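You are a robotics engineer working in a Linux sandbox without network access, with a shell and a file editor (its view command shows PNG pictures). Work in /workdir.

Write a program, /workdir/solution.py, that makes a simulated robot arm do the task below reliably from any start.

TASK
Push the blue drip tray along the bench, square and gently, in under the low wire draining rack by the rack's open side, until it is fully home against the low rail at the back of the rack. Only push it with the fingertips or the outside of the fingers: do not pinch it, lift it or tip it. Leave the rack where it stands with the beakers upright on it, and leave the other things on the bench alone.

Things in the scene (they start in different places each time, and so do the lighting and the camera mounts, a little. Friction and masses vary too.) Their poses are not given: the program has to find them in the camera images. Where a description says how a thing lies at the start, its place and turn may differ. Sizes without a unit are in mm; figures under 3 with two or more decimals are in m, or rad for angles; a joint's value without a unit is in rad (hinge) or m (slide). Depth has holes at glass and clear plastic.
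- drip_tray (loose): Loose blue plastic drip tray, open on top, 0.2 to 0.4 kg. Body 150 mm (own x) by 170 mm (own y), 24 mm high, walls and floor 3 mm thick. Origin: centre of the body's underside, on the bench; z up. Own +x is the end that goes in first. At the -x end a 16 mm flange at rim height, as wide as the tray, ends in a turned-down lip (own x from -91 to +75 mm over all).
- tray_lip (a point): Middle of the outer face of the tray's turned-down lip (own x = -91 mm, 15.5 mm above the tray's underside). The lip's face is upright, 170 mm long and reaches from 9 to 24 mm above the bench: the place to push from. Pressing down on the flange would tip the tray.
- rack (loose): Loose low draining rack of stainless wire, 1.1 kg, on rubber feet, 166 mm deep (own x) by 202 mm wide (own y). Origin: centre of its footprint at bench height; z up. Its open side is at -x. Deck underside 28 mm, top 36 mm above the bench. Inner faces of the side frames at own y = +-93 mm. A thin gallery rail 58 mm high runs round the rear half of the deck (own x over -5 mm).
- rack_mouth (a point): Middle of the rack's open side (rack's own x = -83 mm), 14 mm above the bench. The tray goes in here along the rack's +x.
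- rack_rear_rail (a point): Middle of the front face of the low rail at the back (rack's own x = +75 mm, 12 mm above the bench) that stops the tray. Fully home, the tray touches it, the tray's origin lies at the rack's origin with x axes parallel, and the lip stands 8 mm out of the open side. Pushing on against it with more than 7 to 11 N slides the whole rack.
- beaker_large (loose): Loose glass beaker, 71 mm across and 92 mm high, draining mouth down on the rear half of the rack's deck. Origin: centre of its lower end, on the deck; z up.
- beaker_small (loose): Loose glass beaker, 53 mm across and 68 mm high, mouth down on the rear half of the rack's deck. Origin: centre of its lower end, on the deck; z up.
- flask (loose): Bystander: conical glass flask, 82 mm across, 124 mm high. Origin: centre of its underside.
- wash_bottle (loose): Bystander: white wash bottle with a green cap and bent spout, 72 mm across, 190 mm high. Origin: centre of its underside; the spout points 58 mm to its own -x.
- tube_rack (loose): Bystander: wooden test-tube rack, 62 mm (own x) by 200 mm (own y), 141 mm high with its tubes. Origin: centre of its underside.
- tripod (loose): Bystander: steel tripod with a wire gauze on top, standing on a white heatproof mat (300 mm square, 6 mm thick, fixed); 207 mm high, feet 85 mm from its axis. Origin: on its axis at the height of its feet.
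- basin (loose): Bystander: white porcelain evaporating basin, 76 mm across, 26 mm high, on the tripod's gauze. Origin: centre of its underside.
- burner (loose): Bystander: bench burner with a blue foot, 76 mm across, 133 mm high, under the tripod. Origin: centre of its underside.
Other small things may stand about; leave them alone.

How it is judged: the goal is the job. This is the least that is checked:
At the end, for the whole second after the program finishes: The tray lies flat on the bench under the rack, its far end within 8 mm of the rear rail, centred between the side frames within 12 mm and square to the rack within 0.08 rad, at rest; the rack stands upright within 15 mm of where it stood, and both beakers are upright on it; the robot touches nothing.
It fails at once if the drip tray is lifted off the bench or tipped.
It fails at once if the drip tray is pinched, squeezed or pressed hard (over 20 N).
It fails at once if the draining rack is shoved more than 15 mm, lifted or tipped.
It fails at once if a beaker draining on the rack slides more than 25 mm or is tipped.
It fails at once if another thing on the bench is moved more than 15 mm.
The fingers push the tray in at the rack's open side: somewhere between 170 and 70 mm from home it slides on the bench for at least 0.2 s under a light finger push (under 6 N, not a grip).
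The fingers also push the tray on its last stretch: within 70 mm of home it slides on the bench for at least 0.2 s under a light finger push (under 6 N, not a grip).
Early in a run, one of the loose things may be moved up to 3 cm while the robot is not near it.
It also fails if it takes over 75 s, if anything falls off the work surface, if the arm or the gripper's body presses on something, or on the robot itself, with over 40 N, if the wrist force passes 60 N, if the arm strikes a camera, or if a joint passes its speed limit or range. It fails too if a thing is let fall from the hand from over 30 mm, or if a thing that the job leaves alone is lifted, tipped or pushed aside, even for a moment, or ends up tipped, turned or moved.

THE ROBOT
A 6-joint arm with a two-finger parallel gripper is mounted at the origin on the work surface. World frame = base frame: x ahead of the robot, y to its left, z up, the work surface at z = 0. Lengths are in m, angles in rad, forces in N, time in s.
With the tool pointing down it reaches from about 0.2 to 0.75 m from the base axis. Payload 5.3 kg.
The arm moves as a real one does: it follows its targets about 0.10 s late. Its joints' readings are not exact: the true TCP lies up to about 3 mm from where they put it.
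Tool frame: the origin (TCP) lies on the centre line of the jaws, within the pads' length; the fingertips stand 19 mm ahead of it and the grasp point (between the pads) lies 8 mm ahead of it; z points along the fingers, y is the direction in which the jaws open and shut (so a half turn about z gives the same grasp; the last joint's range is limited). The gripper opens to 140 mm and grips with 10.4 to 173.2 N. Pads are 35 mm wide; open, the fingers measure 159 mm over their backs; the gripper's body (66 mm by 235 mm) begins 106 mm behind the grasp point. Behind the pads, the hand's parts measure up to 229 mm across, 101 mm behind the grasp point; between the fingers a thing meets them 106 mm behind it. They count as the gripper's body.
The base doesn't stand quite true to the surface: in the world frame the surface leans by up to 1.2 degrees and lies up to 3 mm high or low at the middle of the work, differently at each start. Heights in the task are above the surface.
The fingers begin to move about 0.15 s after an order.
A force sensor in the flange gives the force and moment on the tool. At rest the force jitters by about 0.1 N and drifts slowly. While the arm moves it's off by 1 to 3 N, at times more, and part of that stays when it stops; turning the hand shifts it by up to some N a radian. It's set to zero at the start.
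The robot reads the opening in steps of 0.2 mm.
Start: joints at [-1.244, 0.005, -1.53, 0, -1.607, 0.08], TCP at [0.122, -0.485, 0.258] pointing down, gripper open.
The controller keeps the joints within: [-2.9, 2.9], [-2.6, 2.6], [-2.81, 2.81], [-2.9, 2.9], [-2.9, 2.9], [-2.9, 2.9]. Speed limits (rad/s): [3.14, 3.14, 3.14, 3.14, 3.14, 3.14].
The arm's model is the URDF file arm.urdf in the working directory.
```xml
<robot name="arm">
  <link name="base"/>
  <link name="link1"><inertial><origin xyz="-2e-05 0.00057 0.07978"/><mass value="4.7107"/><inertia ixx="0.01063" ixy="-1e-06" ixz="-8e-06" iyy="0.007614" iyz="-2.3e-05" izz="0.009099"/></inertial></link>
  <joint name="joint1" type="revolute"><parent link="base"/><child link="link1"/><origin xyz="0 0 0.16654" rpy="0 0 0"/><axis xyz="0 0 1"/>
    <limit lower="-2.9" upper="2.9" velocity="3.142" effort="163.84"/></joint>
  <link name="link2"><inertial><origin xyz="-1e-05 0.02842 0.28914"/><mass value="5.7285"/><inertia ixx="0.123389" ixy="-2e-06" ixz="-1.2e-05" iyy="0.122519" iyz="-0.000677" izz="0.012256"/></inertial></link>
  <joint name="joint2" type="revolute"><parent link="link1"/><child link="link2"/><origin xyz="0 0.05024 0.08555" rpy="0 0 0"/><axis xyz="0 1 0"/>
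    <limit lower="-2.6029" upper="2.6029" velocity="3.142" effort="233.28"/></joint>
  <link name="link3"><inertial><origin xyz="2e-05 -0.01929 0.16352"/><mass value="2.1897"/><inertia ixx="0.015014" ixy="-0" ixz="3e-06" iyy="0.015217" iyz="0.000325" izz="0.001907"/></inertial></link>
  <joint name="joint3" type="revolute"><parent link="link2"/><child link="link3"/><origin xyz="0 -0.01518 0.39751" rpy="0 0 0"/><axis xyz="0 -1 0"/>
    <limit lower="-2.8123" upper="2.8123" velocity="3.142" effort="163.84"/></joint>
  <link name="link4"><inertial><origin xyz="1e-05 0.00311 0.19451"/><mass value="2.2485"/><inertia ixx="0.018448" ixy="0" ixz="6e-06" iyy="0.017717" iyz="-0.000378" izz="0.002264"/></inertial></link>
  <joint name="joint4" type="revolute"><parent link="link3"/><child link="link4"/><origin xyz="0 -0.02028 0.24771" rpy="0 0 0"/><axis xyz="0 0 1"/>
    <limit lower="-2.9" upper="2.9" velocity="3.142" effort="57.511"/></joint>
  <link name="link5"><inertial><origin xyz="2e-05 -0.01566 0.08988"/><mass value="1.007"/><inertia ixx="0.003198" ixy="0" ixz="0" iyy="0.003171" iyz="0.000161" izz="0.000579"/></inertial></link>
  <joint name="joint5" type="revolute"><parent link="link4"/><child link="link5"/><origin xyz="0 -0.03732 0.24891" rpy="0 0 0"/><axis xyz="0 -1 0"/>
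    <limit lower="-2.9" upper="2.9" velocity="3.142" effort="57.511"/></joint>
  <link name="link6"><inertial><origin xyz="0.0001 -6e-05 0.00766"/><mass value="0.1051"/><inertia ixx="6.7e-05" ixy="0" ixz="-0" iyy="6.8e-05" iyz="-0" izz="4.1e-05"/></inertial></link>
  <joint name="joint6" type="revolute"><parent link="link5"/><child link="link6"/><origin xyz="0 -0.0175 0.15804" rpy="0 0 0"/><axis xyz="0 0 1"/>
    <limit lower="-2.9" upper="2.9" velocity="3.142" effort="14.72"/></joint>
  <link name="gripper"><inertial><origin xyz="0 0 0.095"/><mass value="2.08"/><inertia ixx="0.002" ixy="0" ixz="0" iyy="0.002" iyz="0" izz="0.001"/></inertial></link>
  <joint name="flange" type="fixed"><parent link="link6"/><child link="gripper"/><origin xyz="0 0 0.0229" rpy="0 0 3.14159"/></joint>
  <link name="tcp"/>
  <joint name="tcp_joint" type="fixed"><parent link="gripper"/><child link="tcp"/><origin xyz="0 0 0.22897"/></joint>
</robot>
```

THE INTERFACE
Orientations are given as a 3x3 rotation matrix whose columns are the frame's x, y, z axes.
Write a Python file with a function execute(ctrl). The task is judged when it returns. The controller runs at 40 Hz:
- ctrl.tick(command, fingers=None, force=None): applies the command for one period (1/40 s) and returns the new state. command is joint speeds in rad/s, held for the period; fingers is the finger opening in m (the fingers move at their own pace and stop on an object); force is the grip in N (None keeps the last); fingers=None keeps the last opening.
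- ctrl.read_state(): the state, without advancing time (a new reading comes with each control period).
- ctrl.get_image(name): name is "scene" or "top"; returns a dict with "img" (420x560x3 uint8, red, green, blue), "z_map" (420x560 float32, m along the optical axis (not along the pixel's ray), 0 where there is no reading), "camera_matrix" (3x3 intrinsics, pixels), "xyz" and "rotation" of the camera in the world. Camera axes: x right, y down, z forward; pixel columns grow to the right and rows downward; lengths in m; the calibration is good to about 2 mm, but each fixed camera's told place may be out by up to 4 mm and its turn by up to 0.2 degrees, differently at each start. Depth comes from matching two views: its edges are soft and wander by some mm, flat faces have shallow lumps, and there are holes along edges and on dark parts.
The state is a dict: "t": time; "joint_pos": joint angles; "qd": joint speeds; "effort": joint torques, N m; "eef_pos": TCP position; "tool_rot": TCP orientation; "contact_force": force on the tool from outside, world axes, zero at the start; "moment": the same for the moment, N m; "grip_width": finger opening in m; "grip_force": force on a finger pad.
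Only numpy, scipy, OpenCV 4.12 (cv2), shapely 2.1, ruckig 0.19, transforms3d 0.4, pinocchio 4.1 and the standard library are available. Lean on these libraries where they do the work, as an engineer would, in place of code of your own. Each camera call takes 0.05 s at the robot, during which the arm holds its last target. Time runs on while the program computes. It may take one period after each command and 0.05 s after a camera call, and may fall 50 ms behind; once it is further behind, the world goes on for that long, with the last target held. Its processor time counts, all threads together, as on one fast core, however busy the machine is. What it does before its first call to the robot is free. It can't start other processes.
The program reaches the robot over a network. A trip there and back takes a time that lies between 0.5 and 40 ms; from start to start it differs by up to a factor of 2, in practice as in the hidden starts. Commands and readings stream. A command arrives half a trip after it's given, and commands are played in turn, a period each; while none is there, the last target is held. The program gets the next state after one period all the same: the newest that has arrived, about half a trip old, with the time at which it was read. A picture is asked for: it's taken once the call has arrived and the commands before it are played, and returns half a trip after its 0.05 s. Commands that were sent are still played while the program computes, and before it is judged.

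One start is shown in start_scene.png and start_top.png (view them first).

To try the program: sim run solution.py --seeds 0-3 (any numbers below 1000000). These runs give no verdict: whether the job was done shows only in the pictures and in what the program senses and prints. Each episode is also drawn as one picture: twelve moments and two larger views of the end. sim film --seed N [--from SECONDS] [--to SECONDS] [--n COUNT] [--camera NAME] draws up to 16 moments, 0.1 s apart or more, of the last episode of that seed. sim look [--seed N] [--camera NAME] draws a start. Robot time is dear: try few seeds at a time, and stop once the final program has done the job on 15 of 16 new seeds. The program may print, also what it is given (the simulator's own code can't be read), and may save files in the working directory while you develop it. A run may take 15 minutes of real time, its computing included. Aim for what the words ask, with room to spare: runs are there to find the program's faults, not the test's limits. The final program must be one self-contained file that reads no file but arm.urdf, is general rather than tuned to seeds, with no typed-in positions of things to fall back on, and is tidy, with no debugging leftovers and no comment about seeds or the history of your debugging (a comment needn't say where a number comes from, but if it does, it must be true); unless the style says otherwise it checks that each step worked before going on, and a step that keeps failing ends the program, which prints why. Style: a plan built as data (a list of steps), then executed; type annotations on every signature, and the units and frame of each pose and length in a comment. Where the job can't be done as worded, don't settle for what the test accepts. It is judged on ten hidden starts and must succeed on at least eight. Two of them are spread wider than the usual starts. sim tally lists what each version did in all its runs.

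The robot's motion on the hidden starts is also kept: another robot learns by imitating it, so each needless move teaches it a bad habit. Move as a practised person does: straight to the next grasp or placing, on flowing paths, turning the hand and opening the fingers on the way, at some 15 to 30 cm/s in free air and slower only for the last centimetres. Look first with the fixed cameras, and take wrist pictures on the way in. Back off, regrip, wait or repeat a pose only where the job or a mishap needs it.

View /workdir/start_scene.png

View /workdir/start_top.png

```bash
cd /workdir; ls -la; sim --help; cat arm.urdf | head -50; nproc; python3 -V
```

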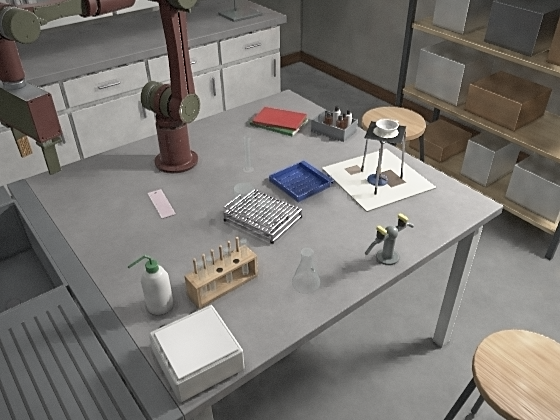

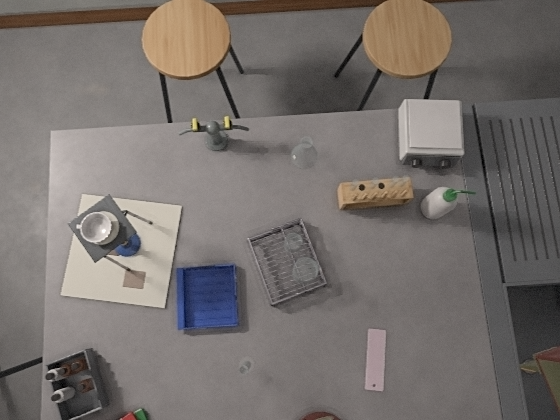

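```text
total 680
drwxr-xr-x  3 agent agent   4096 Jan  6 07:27 .
drwxr-xr-x 23 root  root    4096 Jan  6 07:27 ..
-rw-r--r--  1 agent agent   3051 Jan  1  1970 arm.urdf
drwxr-xr-x  2 agent agent   4096 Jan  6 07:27 pics
-rw-r--r--  1 agent agent 360796 Jan  1  1970 start_scene.png
-rw-r--r--  1 agent agent 311765 Jan  1  1970 start_top.png
usage: sim [-h] {run,look,film,tally} ...

positional arguments:
  {run,look,film,tally}

options:
  -h, --help            show this help message and exit
<robot name="arm">
  <link name="base"/>
  <link name="link1"><inertial><origin xyz="-2e-05 0.00057 0.07978"/><mass value="4.7107"/><inertia ixx="0.01063" ixy="-1e-06" ixz="-8e-06" iyy="0.007614" iyz="-2.3e-05" izz="0.009099"/></inertial></link>
  <joint name="joint1" type="revolute"><parent link="base"/><child link="link1"/><origin xyz="0 0 0.16654" rpy="0 0 0"/><axis xyz="0 0 1"/>
    <limit lower="-2.9" upper="2.9" velocity="3.142" effort="163.84"/></joint>
  <link name="link2"><inertial><origin xyz="-1e-05 0.02842 0.28914"/><mass value="5.7285"/><inertia ixx="0.123389" ixy="-2e-06" ixz="-1.2e-05" iyy="0.122519" iyz="-0.000677" izz="0.012256"/></inertial></link>
  <joint name="joint2" type="revolute"><parent link="link1"/><child link="link2"/><origin xyz="0 0.05024 0.08555" rpy="0 0 0"/><axis xyz="0 1 0"/>
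    <limit lower="-2.6029" upper="2.6029" velocity="3.142" effort="233.28"/></joint>
  <link name="link3"><inertial><origin xyz="2e-05 -0.01929 0.16352"/><mass value="2.1897"/><inertia ixx="0.015014" ixy="-0" ixz="3e-06" iyy="0.015217" iyz="0.000325" izz="0.001907"/></inertial></link>
  <joint name="joint3" type="revolute"><parent link="link2"/><child link="link3"/><origin xyz="0 -0.01518 0.39751" rpy="0 0 0"/><axis xyz="0 -1 0"/>
    <limit lower="-2.8123" upper="2.8123" velocity="3.142" effort="163.84"/></joint>
  <link name="link4"><inertial><origin xyz="1e-05 0.00311 0.19451"/><mass value="2.2485"/><inertia ixx="0.018448" ixy="0" ixz="6e-06" iyy="0.017717" iyz="-0.000378" izz="0.002264"/></inertial></link>
  <joint name="joint4" type="revolute"><parent link="link3"/><child link="link4"/><origin xyz="0 -0.02028 0.24771" rpy="0 0 0"/><axis xyz="0 0 1"/>
    <limit lower="-2.9" upper="2.9" velocity="3.142" effort="57.511"/></joint>
  <link name="link5"><inertial><origin xyz="2e-05 -0.01566 0.08988"/><mass value="1.007"/><inertia ixx="0.003198" ixy="0" ixz="0" iyy="0.003171" iyz="0.000161" izz="0.000579"/></inertial></link>
  <joint name="joint5" type="revolute"><parent link="link4"/><child link="link5"/><origin xyz="0 -0.03732 0.24891" rpy="0 0 0"/><axis xyz="0 -1 0"/>
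    <limit lower="-2.9" upper="2.9" velocity="3.142" effort="57.511"/></joint>
  <link name="link6"><inertial><origin xyz="0.0001 -6e-05 0.00766"/><mass value="0.1051"/><inertia ixx="6.7e-05" ixy="0" ixz="-0" iyy="6.8e-05" iyz="-0" izz="4.1e-05"/></inertial></link>
  <joint name="joint6" type="revolute"><parent link="link5"/><child link="link6"/><origin xyz="0 -0.0175 0.15804" rpy="0 0 0"/><axis xyz="0 0 1"/>
    <limit lower="-2.9" upper="2.9" velocity="3.142" effort="14.72"/></joint>
  <link name="gripper"><inertial><origin xyz="0 0 0.095"/><mass value="2.08"/><inertia ixx="0.002" ixy="0" ixz="0" iyy="0.002" iyz="0" izz="0.001"/></inertial></link>
  <joint name="flange" type="fixed"><parent link="link6"/><child link="gripper"/><origin xyz="0 0 0.0229" rpy="0 0 3.14159"/></joint>
  <link name="tcp"/>
  <joint name="tcp_joint" type="fixed"><parent link="gripper"/><child link="tcp"/><origin xyz="0 0 0.22897"/></joint>
</robot>4
Python 3.13.15
```

```bash
cd /workdir; for c in run look film tally; do sim $c --help; done; ls pics; for s in 0 1 2 3 4 5; do sim look --seed $s --camera top; done
```

```text
usage: sim run [-h] [--seeds SEEDS] [--film] program

positional arguments:
  program

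options:
  -h, --help     show this help message and exit
  --seeds SEEDS
  --film
usage: sim look [-h] [--seed SEED] [--camera CAMERA]

options:
  -h, --help       show this help message and exit
  --seed SEED
  --camera CAMERA
usage: sim film [-h] [--seed SEED] [--from START] [--to STOP] [--n N]
                [--camera CAMERA]

options:
  -h, --help       show this help message and exit
  --seed SEED
  --from START
  --to STOP
  --n N
  --camera CAMERA
usage: sim tally [-h] [program]

positional arguments:
  program

options:
  -h, --help  show this help message and exit
picture: /workdir/pics/look_1.png
picture: /workdir/pics/look_2.png
picture: /workdir/pics/look_3.png
picture: /workdir/pics/look_4.png
picture: /workdir/pics/look_5.png
picture: /workdir/pics/look_6.png
```

```bash
cd /workdir; mkdir -p data; cat > cap.py <<'E'
import numpy as np, pickle, time, os
def execute(ctrl):
    s=ctrl.read_state()
    d={n:[ctrl.get_image(n) for _ in range(2)] for n in ("top","scene")}
    d['state']=s
    n=len(os.listdir('data'))
    import hashlib
    f='data/c_%s.pkl'%hashlib.md5(d['top'][0]['xyz'].tobytes()).hexdigest()[:6]
    pickle.dump(d,open(f,'wb'))
    print(f, d['top'][0]['xyz'], d['scene'][0]['xyz'])
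E
time sim run cap.py --seeds 0-11; ls data pics
```

```text
seed 0: ran (1.59 s)
  peaks (forces smoothed over 0.04 s; joint_speed as a share of its limit): {'wrist_N': 0.03, 'joint_speed': 0.0}
  printed:
    data/c_19479b.pkl [0.32389636 0.06549613 1.35880331] [ 1.59866365 -0.7006201   1.10940576]
seed 1: ran (1.57 s)
  peaks (forces smoothed over 0.04 s; joint_speed as a share of its limit): {'wrist_N': 0.06, 'joint_speed': 0.0}
  printed:
    data/c_1b1d79.pkl [0.33127646 0.09195443 1.38337285] [ 1.61793562 -0.70904414  1.06337238]
seed 2: ran (1.6 s)
  peaks (forces smoothed over 0.04 s; joint_speed as a share of its limit): {'wrist_N': 0.03, 'joint_speed': 0.0}
  printed:
    data/c_29c4b2.pkl [0.31320971 0.08918607 1.3804669 ] [ 1.61434415 -0.69893481  1.09569471]
seed 3: ran (1.57 s)
  peaks (forces smoothed over 0.04 s; joint_speed as a share of its limit): {'wrist_N': 0.09, 'joint_speed': 0.0}
  printed:
    data/c_af4a23.pkl [0.30395051 0.08348755 1.37526953] [ 1.59473233 -0.70596366  1.11772962]
seed 4: ran (1.58 s)
  peaks (forces smoothed over 0.04 s; joint_speed as a share of its limit): {'wrist_N': 0.05, 'joint_speed': 0.0}
  printed:
    data/c_f26d3a.pkl [0.32533611 0.08251977 1.38946275] [ 1.62750138 -0.66999568  1.09628632]
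seed 5: ran (1.62 s)
  peaks (forces smoothed over 0.04 s; joint_speed as a share of its limit): {'wrist_N': 0.04, 'joint_speed': 0.0}
  printed:
    data/c_0afe5f.pkl [0.31781634 0.07939413 1.36947907] [ 1.60404989 -0.72050916  1.08750821]
seed 6: ran (1.58 s)
  peaks (forces smoothed over 0.04 s; joint_speed as a share of its limit): {'wrist_N': 0.05, 'joint_speed': 0.0}
  printed:
    data/c_2fc63d.pkl [0.3649474  0.07165835 1.3770212 ] [ 1.61516526 -0.69953489  1.09395733]
seed 7: ran (1.6 s)
  peaks (forces smoothed over 0.04 s; joint_speed as a share of its limit): {'wrist_N': 0.07, 'joint_speed': 0.0}
  printed:
    data/c_22e093.pkl [0.29293719 0.05995793 1.36065525] [ 1.58295424 -0.72454683  1.07561162]
seed 8: ran (1.59 s)
  peaks (forces smoothed over 0.04 s; joint_speed as a share of its limit): {'wrist_N': 0.08, 'joint_speed': 0.0}
  printed:
    data/c_a509c3.pkl [0.34891535 0.10279675 1.37455832] [ 1.63789522 -0.68841158  1.07161325]
seed 9: ran (1.62 s)
  peaks (forces smoothed over 0.04 s; joint_speed as a share of its limit): {'wrist_N': 0.04, 'joint_speed': 0.0}
  printed:
    data/c_9b7c4b.pkl [0.3350675  0.09916689 1.38546267] [ 1.62162055 -0.67452718  1.08055107]
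seed 10: ran (1.58 s)
  peaks (forces smoothed over 0.04 s; joint_speed as a share of its limit): {'wrist_N': 0.07, 'joint_speed': 0.0}
  printed:
    data/c_feaf8c.pkl [0.36292883 0.07201667 1.39352159] [ 1.61628989 -0.69340907  1.08237787]
seed 11: ran (1.57 s)
  peaks (forces smoothed over 0.04 s; joint_speed as a share of its limit): {'wrist_N': 0.1, 'joint_speed': 0.0}
  printed:
    data/c_a44340.pkl [0.30463701 0.09208335 1.38364021] [ 1.58476339 -0.66507213  1.11232402]
12 run
data:
c_0afe5f.pkl
c_19479b.pkl
c_1b1d79.pkl
c_22e093.pkl
c_29c4b2.pkl
c_2fc63d.pkl
c_9b7c4b.pkl
c_a44340.pkl
c_a509c3.pkl
c_af4a23.pkl
c_f26d3a.pkl
c_feaf8c.pkl

pics:
look_1.png
look_2.png
look_3.png
look_4.png
look_5.png
look_6.png

real	0m37.515s
user	0m0.040s
sys	0m0.029s
```

```bash
cd /workdir; i=0; for h in 19479b 1b1d79 29c4b2 af4a23 f26d3a 0afe5f 2fc63d 22e093 a509c3 9b7c4b feaf8c a44340; do mv data/c_$h.pkl data/s$i.pkl; i=$((i+1)); done
cat > v.py <<'E'
import pickle,numpy as np,cv2
D=[pickle.load(open(f'data/s{i}.pkl','rb')) for i in range(12)]
for n in('top','scene'):
    im=[d[n][0]['img'][...,::-1] for d in D]
    cv2.imwrite(f'pics/all_{n}.png',np.vstack([np.hstack(im[i:i+3]) for i in range(0,12,3)]))
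    print(D[0][n][0]['camera_matrix'],D[0][n][0]['rotation'])
print(D[0]['state'])
E
python3 v.py
```

View /workdir/pics/all_top.png

View /workdir/pics/all_scene.png

```text
[[474.00996561   0.         276.1811749 ]
 [  0.         474.00996561 212.55978479]
 [  0.           0.           1.        ]] [[-0.02116452 -0.97365255  0.22705234]
 [-0.99968848  0.02361468  0.00807994]
 [-0.01322882 -0.2268106  -0.97384904]]
[[516.09228874   0.         289.39481173]
 [  0.         516.09228874 201.29284095]
 [  0.           0.           1.        ]] [[ 0.61369954  0.48254401 -0.62491932]
 [ 0.78946526 -0.36417456  0.49408652]
 [ 0.01083877 -0.79657276 -0.60444549]]
{'t': 0.0, 'joint_pos': array([-1.24380473e+00,  5.59451411e-03, -1.53023437e+00,  1.68025189e-04,
       -1.60670501e+00,  8.01819156e-02]), 'qd': array([ 0.00031782, -0.00016875, -0.00061772, -0.00023778, -0.00133938,
       -0.00016383]), 'effort': array([-8.98964507e-02, -3.21256130e+01,  2.84245035e+01, -1.68073390e+00,
        5.32333200e-02,  1.67657902e-02]), 'eef_pos': array([ 0.12215186, -0.48459757,  0.25703675]), 'tool_rot': array([[ 2.44317275e-01, -9.69695338e-01, -1.43300698e-04],
       [-9.69694882e-01, -2.44317300e-01,  9.45294964e-04],
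       [-9.51658959e-04, -9.19939360e-05, -9.99999543e-01]]), 'contact_force': array([0., 0., 0.]), 'moment': array([-7.47873384e-05, -1.05228174e-03,  6.36536170e-04]), 'grip_force': 0.0, 'grip_width': 0.140264}
```

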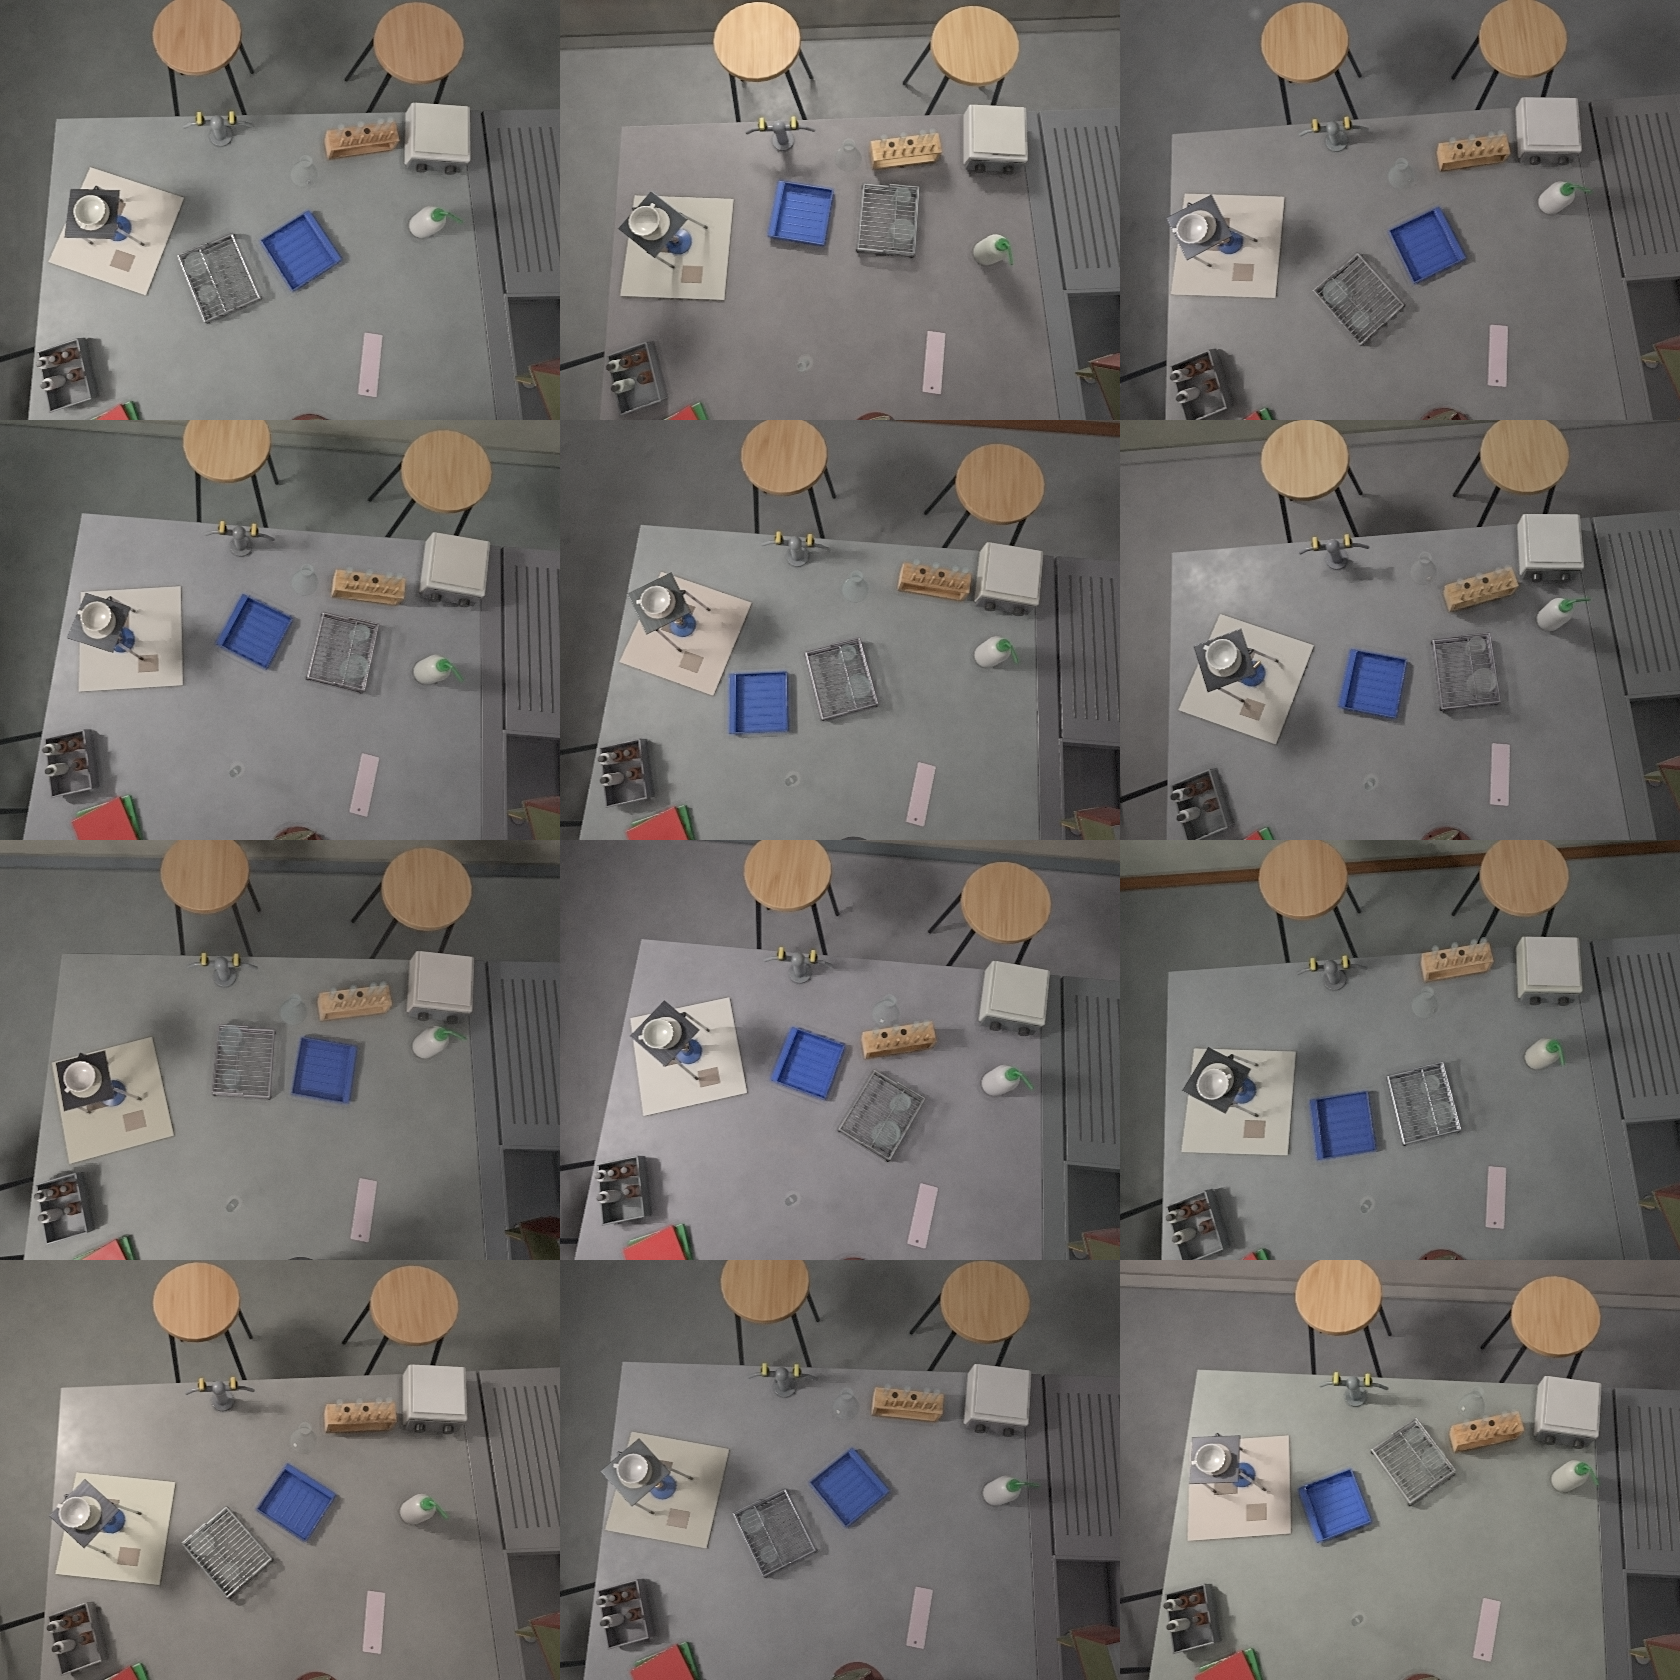

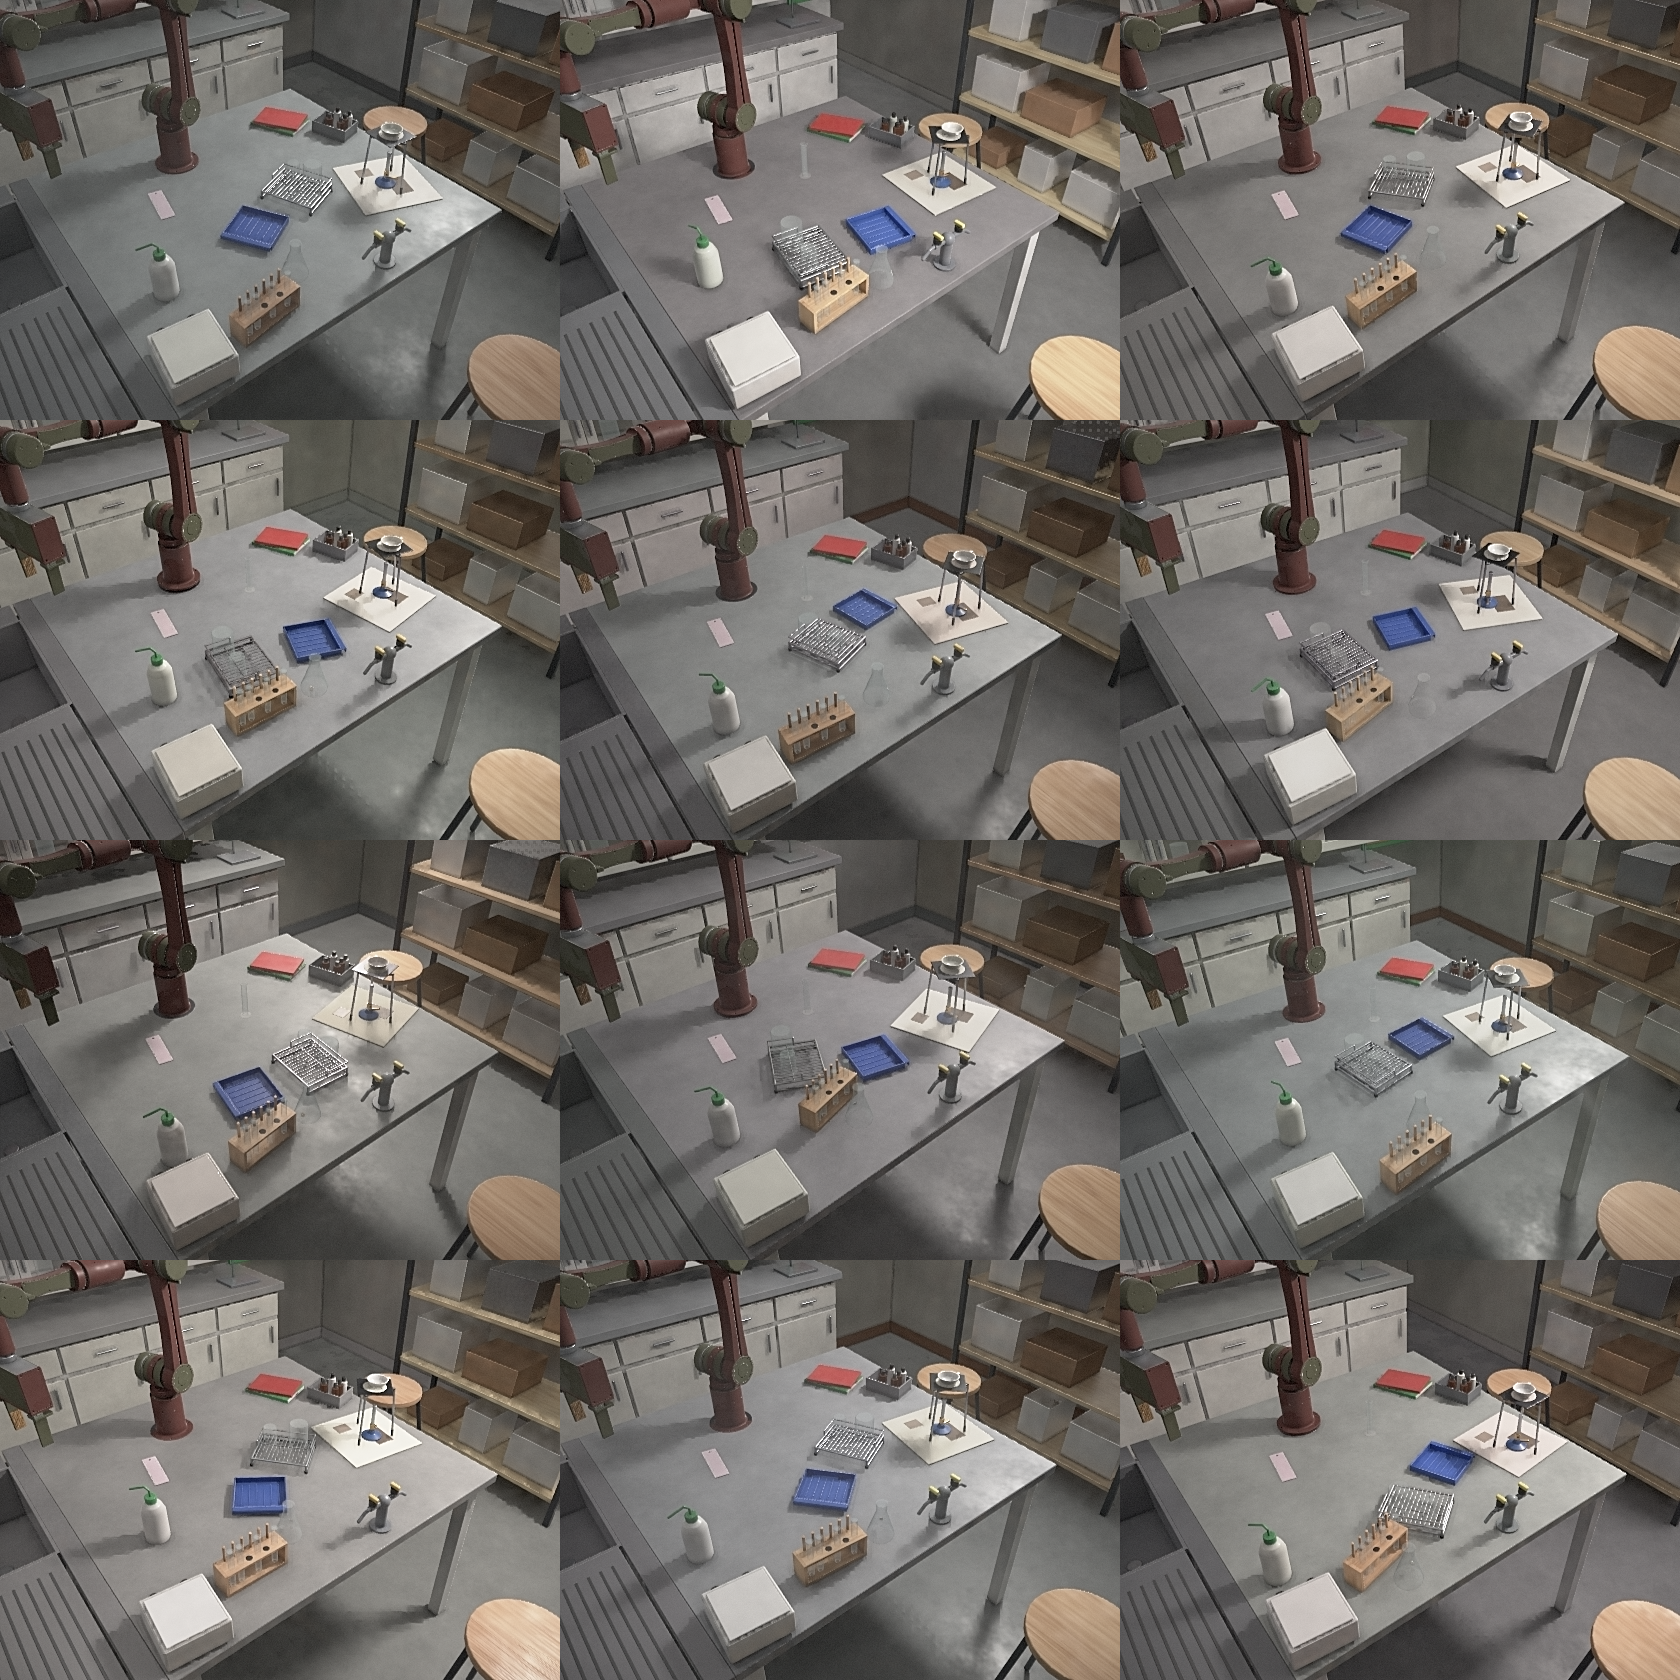

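```bash
cd /workdir; cat > v2.py <<'E'
import pickle,numpy as np,cv2
def cloud(f):
    K=f['camera_matrix'];v,u=np.mgrid[:420,:560];z=f['z_map']
    P=np.stack([(u-K[0,2])/K[0,0]*z,(v-K[1,2])/K[1,1]*z,z],-1)
    return P@f['rotation'].T+f['xyz']
def plane(P,z):
    m=(z>0)&(abs(P[...,2])<.03)&(P[...,0]>.15)&(P[...,0]<.85)&(abs(P[...,1])<.5)
    Q=P[m];w=np.ones(len(Q),bool)
    for t in(.01,.005,.004,.003):
        A=np.c_[Q[:,:2],np.ones(len(Q))];c=np.linalg.lstsq(A[w],Q[w,2],rcond=None)[0];r=Q[:,2]-A@c;w=abs(r)<t
    return c,r[w].std()
def ortho(f,img,c,h,interp=cv2.INTER_CUBIC,res=.001):
    X,Y=np.meshgrid(np.arange(.8,.3,-res),np.arange(.35,-.35,-res),indexing='ij')
    W=np.stack([X,Y,c[0]*X+c[1]*Y+c[2]+h],-1);C=(W-f['xyz'])@f['rotation'];K=f['camera_matrix']
    return cv2.remap(img,(C[...,0]/C[...,2]*K[0,0]+K[0,2]).astype('f4'),(C[...,1]/C[...,2]*K[1,1]+K[1,2]).astype('f4'),interp)
if __name__=='__main__':
  rows=[]
  for i in range(12):
    d=pickle.load(open(f'data/s{i}.pkl','rb'));r=[]
    for n in('top','scene'):
        f=d[n][0];P=cloud(f);c,s=plane(P,f['z_map']);print(i,n,c.round(4),c@[.55,0,1],s, np.abs(f['z_map']-d[n][1]['z_map'])[150:350,150:400].mean())
        H=P[...,2]-P[...,:2]@c[:2]-c[2]
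        hv=cv2.applyColorMap(np.clip((H+.01)/.08*255,0,255).astype('u1'),cv2.COLORMAP_TURBO);hv[f['z_map']==0]=0
        r+=[np.hstack([ortho(f,np.ascontiguousarray(f['img'][...,::-1]),c,.033),ortho(f,hv,c,.033,cv2.INTER_NEAREST)])]
    if i<4: cv2.imwrite(f'pics/o{i}.png',np.vstack(r))
E
python3 v2.py
```

View /workdir/pics/o0.png

View /workdir/pics/o3.png

```text
0 top [0.0007 0.0138 0.0072] 0.0076039079985687034 0.0016614898105131652 0.016858151
0 scene [-0.0025  0.016   0.0104] 0.009016327183766357 0.001688269304768025 0.06925269
1 top [-0.0159  0.0041  0.014 ] 0.0053107961257124105 0.0016585278386998005 0.021410814
1 scene [-0.0147  0.0013  0.0095] 0.0014264448088569456 0.0016891522794433688 0.07445501
2 top [ 0.0073  0.0144 -0.0035] 0.0005207220745781253 0.001653234105458226 0.024697581
2 scene [ 0.0037  0.0179 -0.0018] 0.00021129011061015801 0.001683436710554628 0.07272687
3 top [ 0.0214  0.0044 -0.0198] -0.008091363864877445 0.001663344918865248 0.028125208
3 scene [ 0.0226  0.0067 -0.017 ] -0.0045508061373243525 0.0016761349153663243 0.06485803
4 top [-0.0127 -0.0027  0.0068] -0.00025425752941922106 0.001660985251749106 0.02589634
4 scene [-0.0123  0.0014  0.0171] 0.01034101080746876 0.0016845581847116592 0.070271
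5 top [ 0.0002  0.0179 -0.005 ] -0.004881906407796281 0.0016717859716698365 0.025924236
5 scene [ 0.0005  0.018  -0.0022] -0.0018821593340687043 0.0016714304756094425 0.071378484
6 top [-0.0124  0.0016  0.0105] 0.0036218170593960144 0.0016593099071689674 0.025569862
6 scene [-0.0131  0.0039  0.0117] 0.004517885755472405 0.0016720247946350089 0.07136189
7 top [ 0.013   0.0165 -0.009 ] -0.0018590845937214544 0.0016595458182817738 0.028042033
7 scene [ 0.0076  0.019  -0.0017] 0.002494322159183603 0.0016655763535388343 0.07005537
8 top [-0.0075  0.0002  0.004 ] -0.0001397059531147724 0.001671455161911745 0.023612302
8 scene [-0.0036 -0.0008 -0.0053] -0.007325888370018224 0.0016810069179143115 0.07143181
9 top [-0.0124 -0.0065  0.0041] -0.002729895438585977 0.0016678205569277068 0.02687975
9 scene [-0.0134 -0.001   0.0092] 0.0017682347241315633 0.0016666349192790847 0.06871653
10 top [-0.0133  0.0116  0.0096] 0.002335020049421436 0.0016654389694609572 0.021816028
10 scene [-0.0103  0.01    0.0084] 0.0027587003554595023 0.0016734122989588423 0.06378722
11 top [ 0.0078 -0.0057 -0.0037] 0.0005725491068760127 0.0016680850307930187 0.022064608
11 scene [ 0.011  -0.0044 -0.005 ] 0.001081051852275027 0.0016759020976420947 0.05849627
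```

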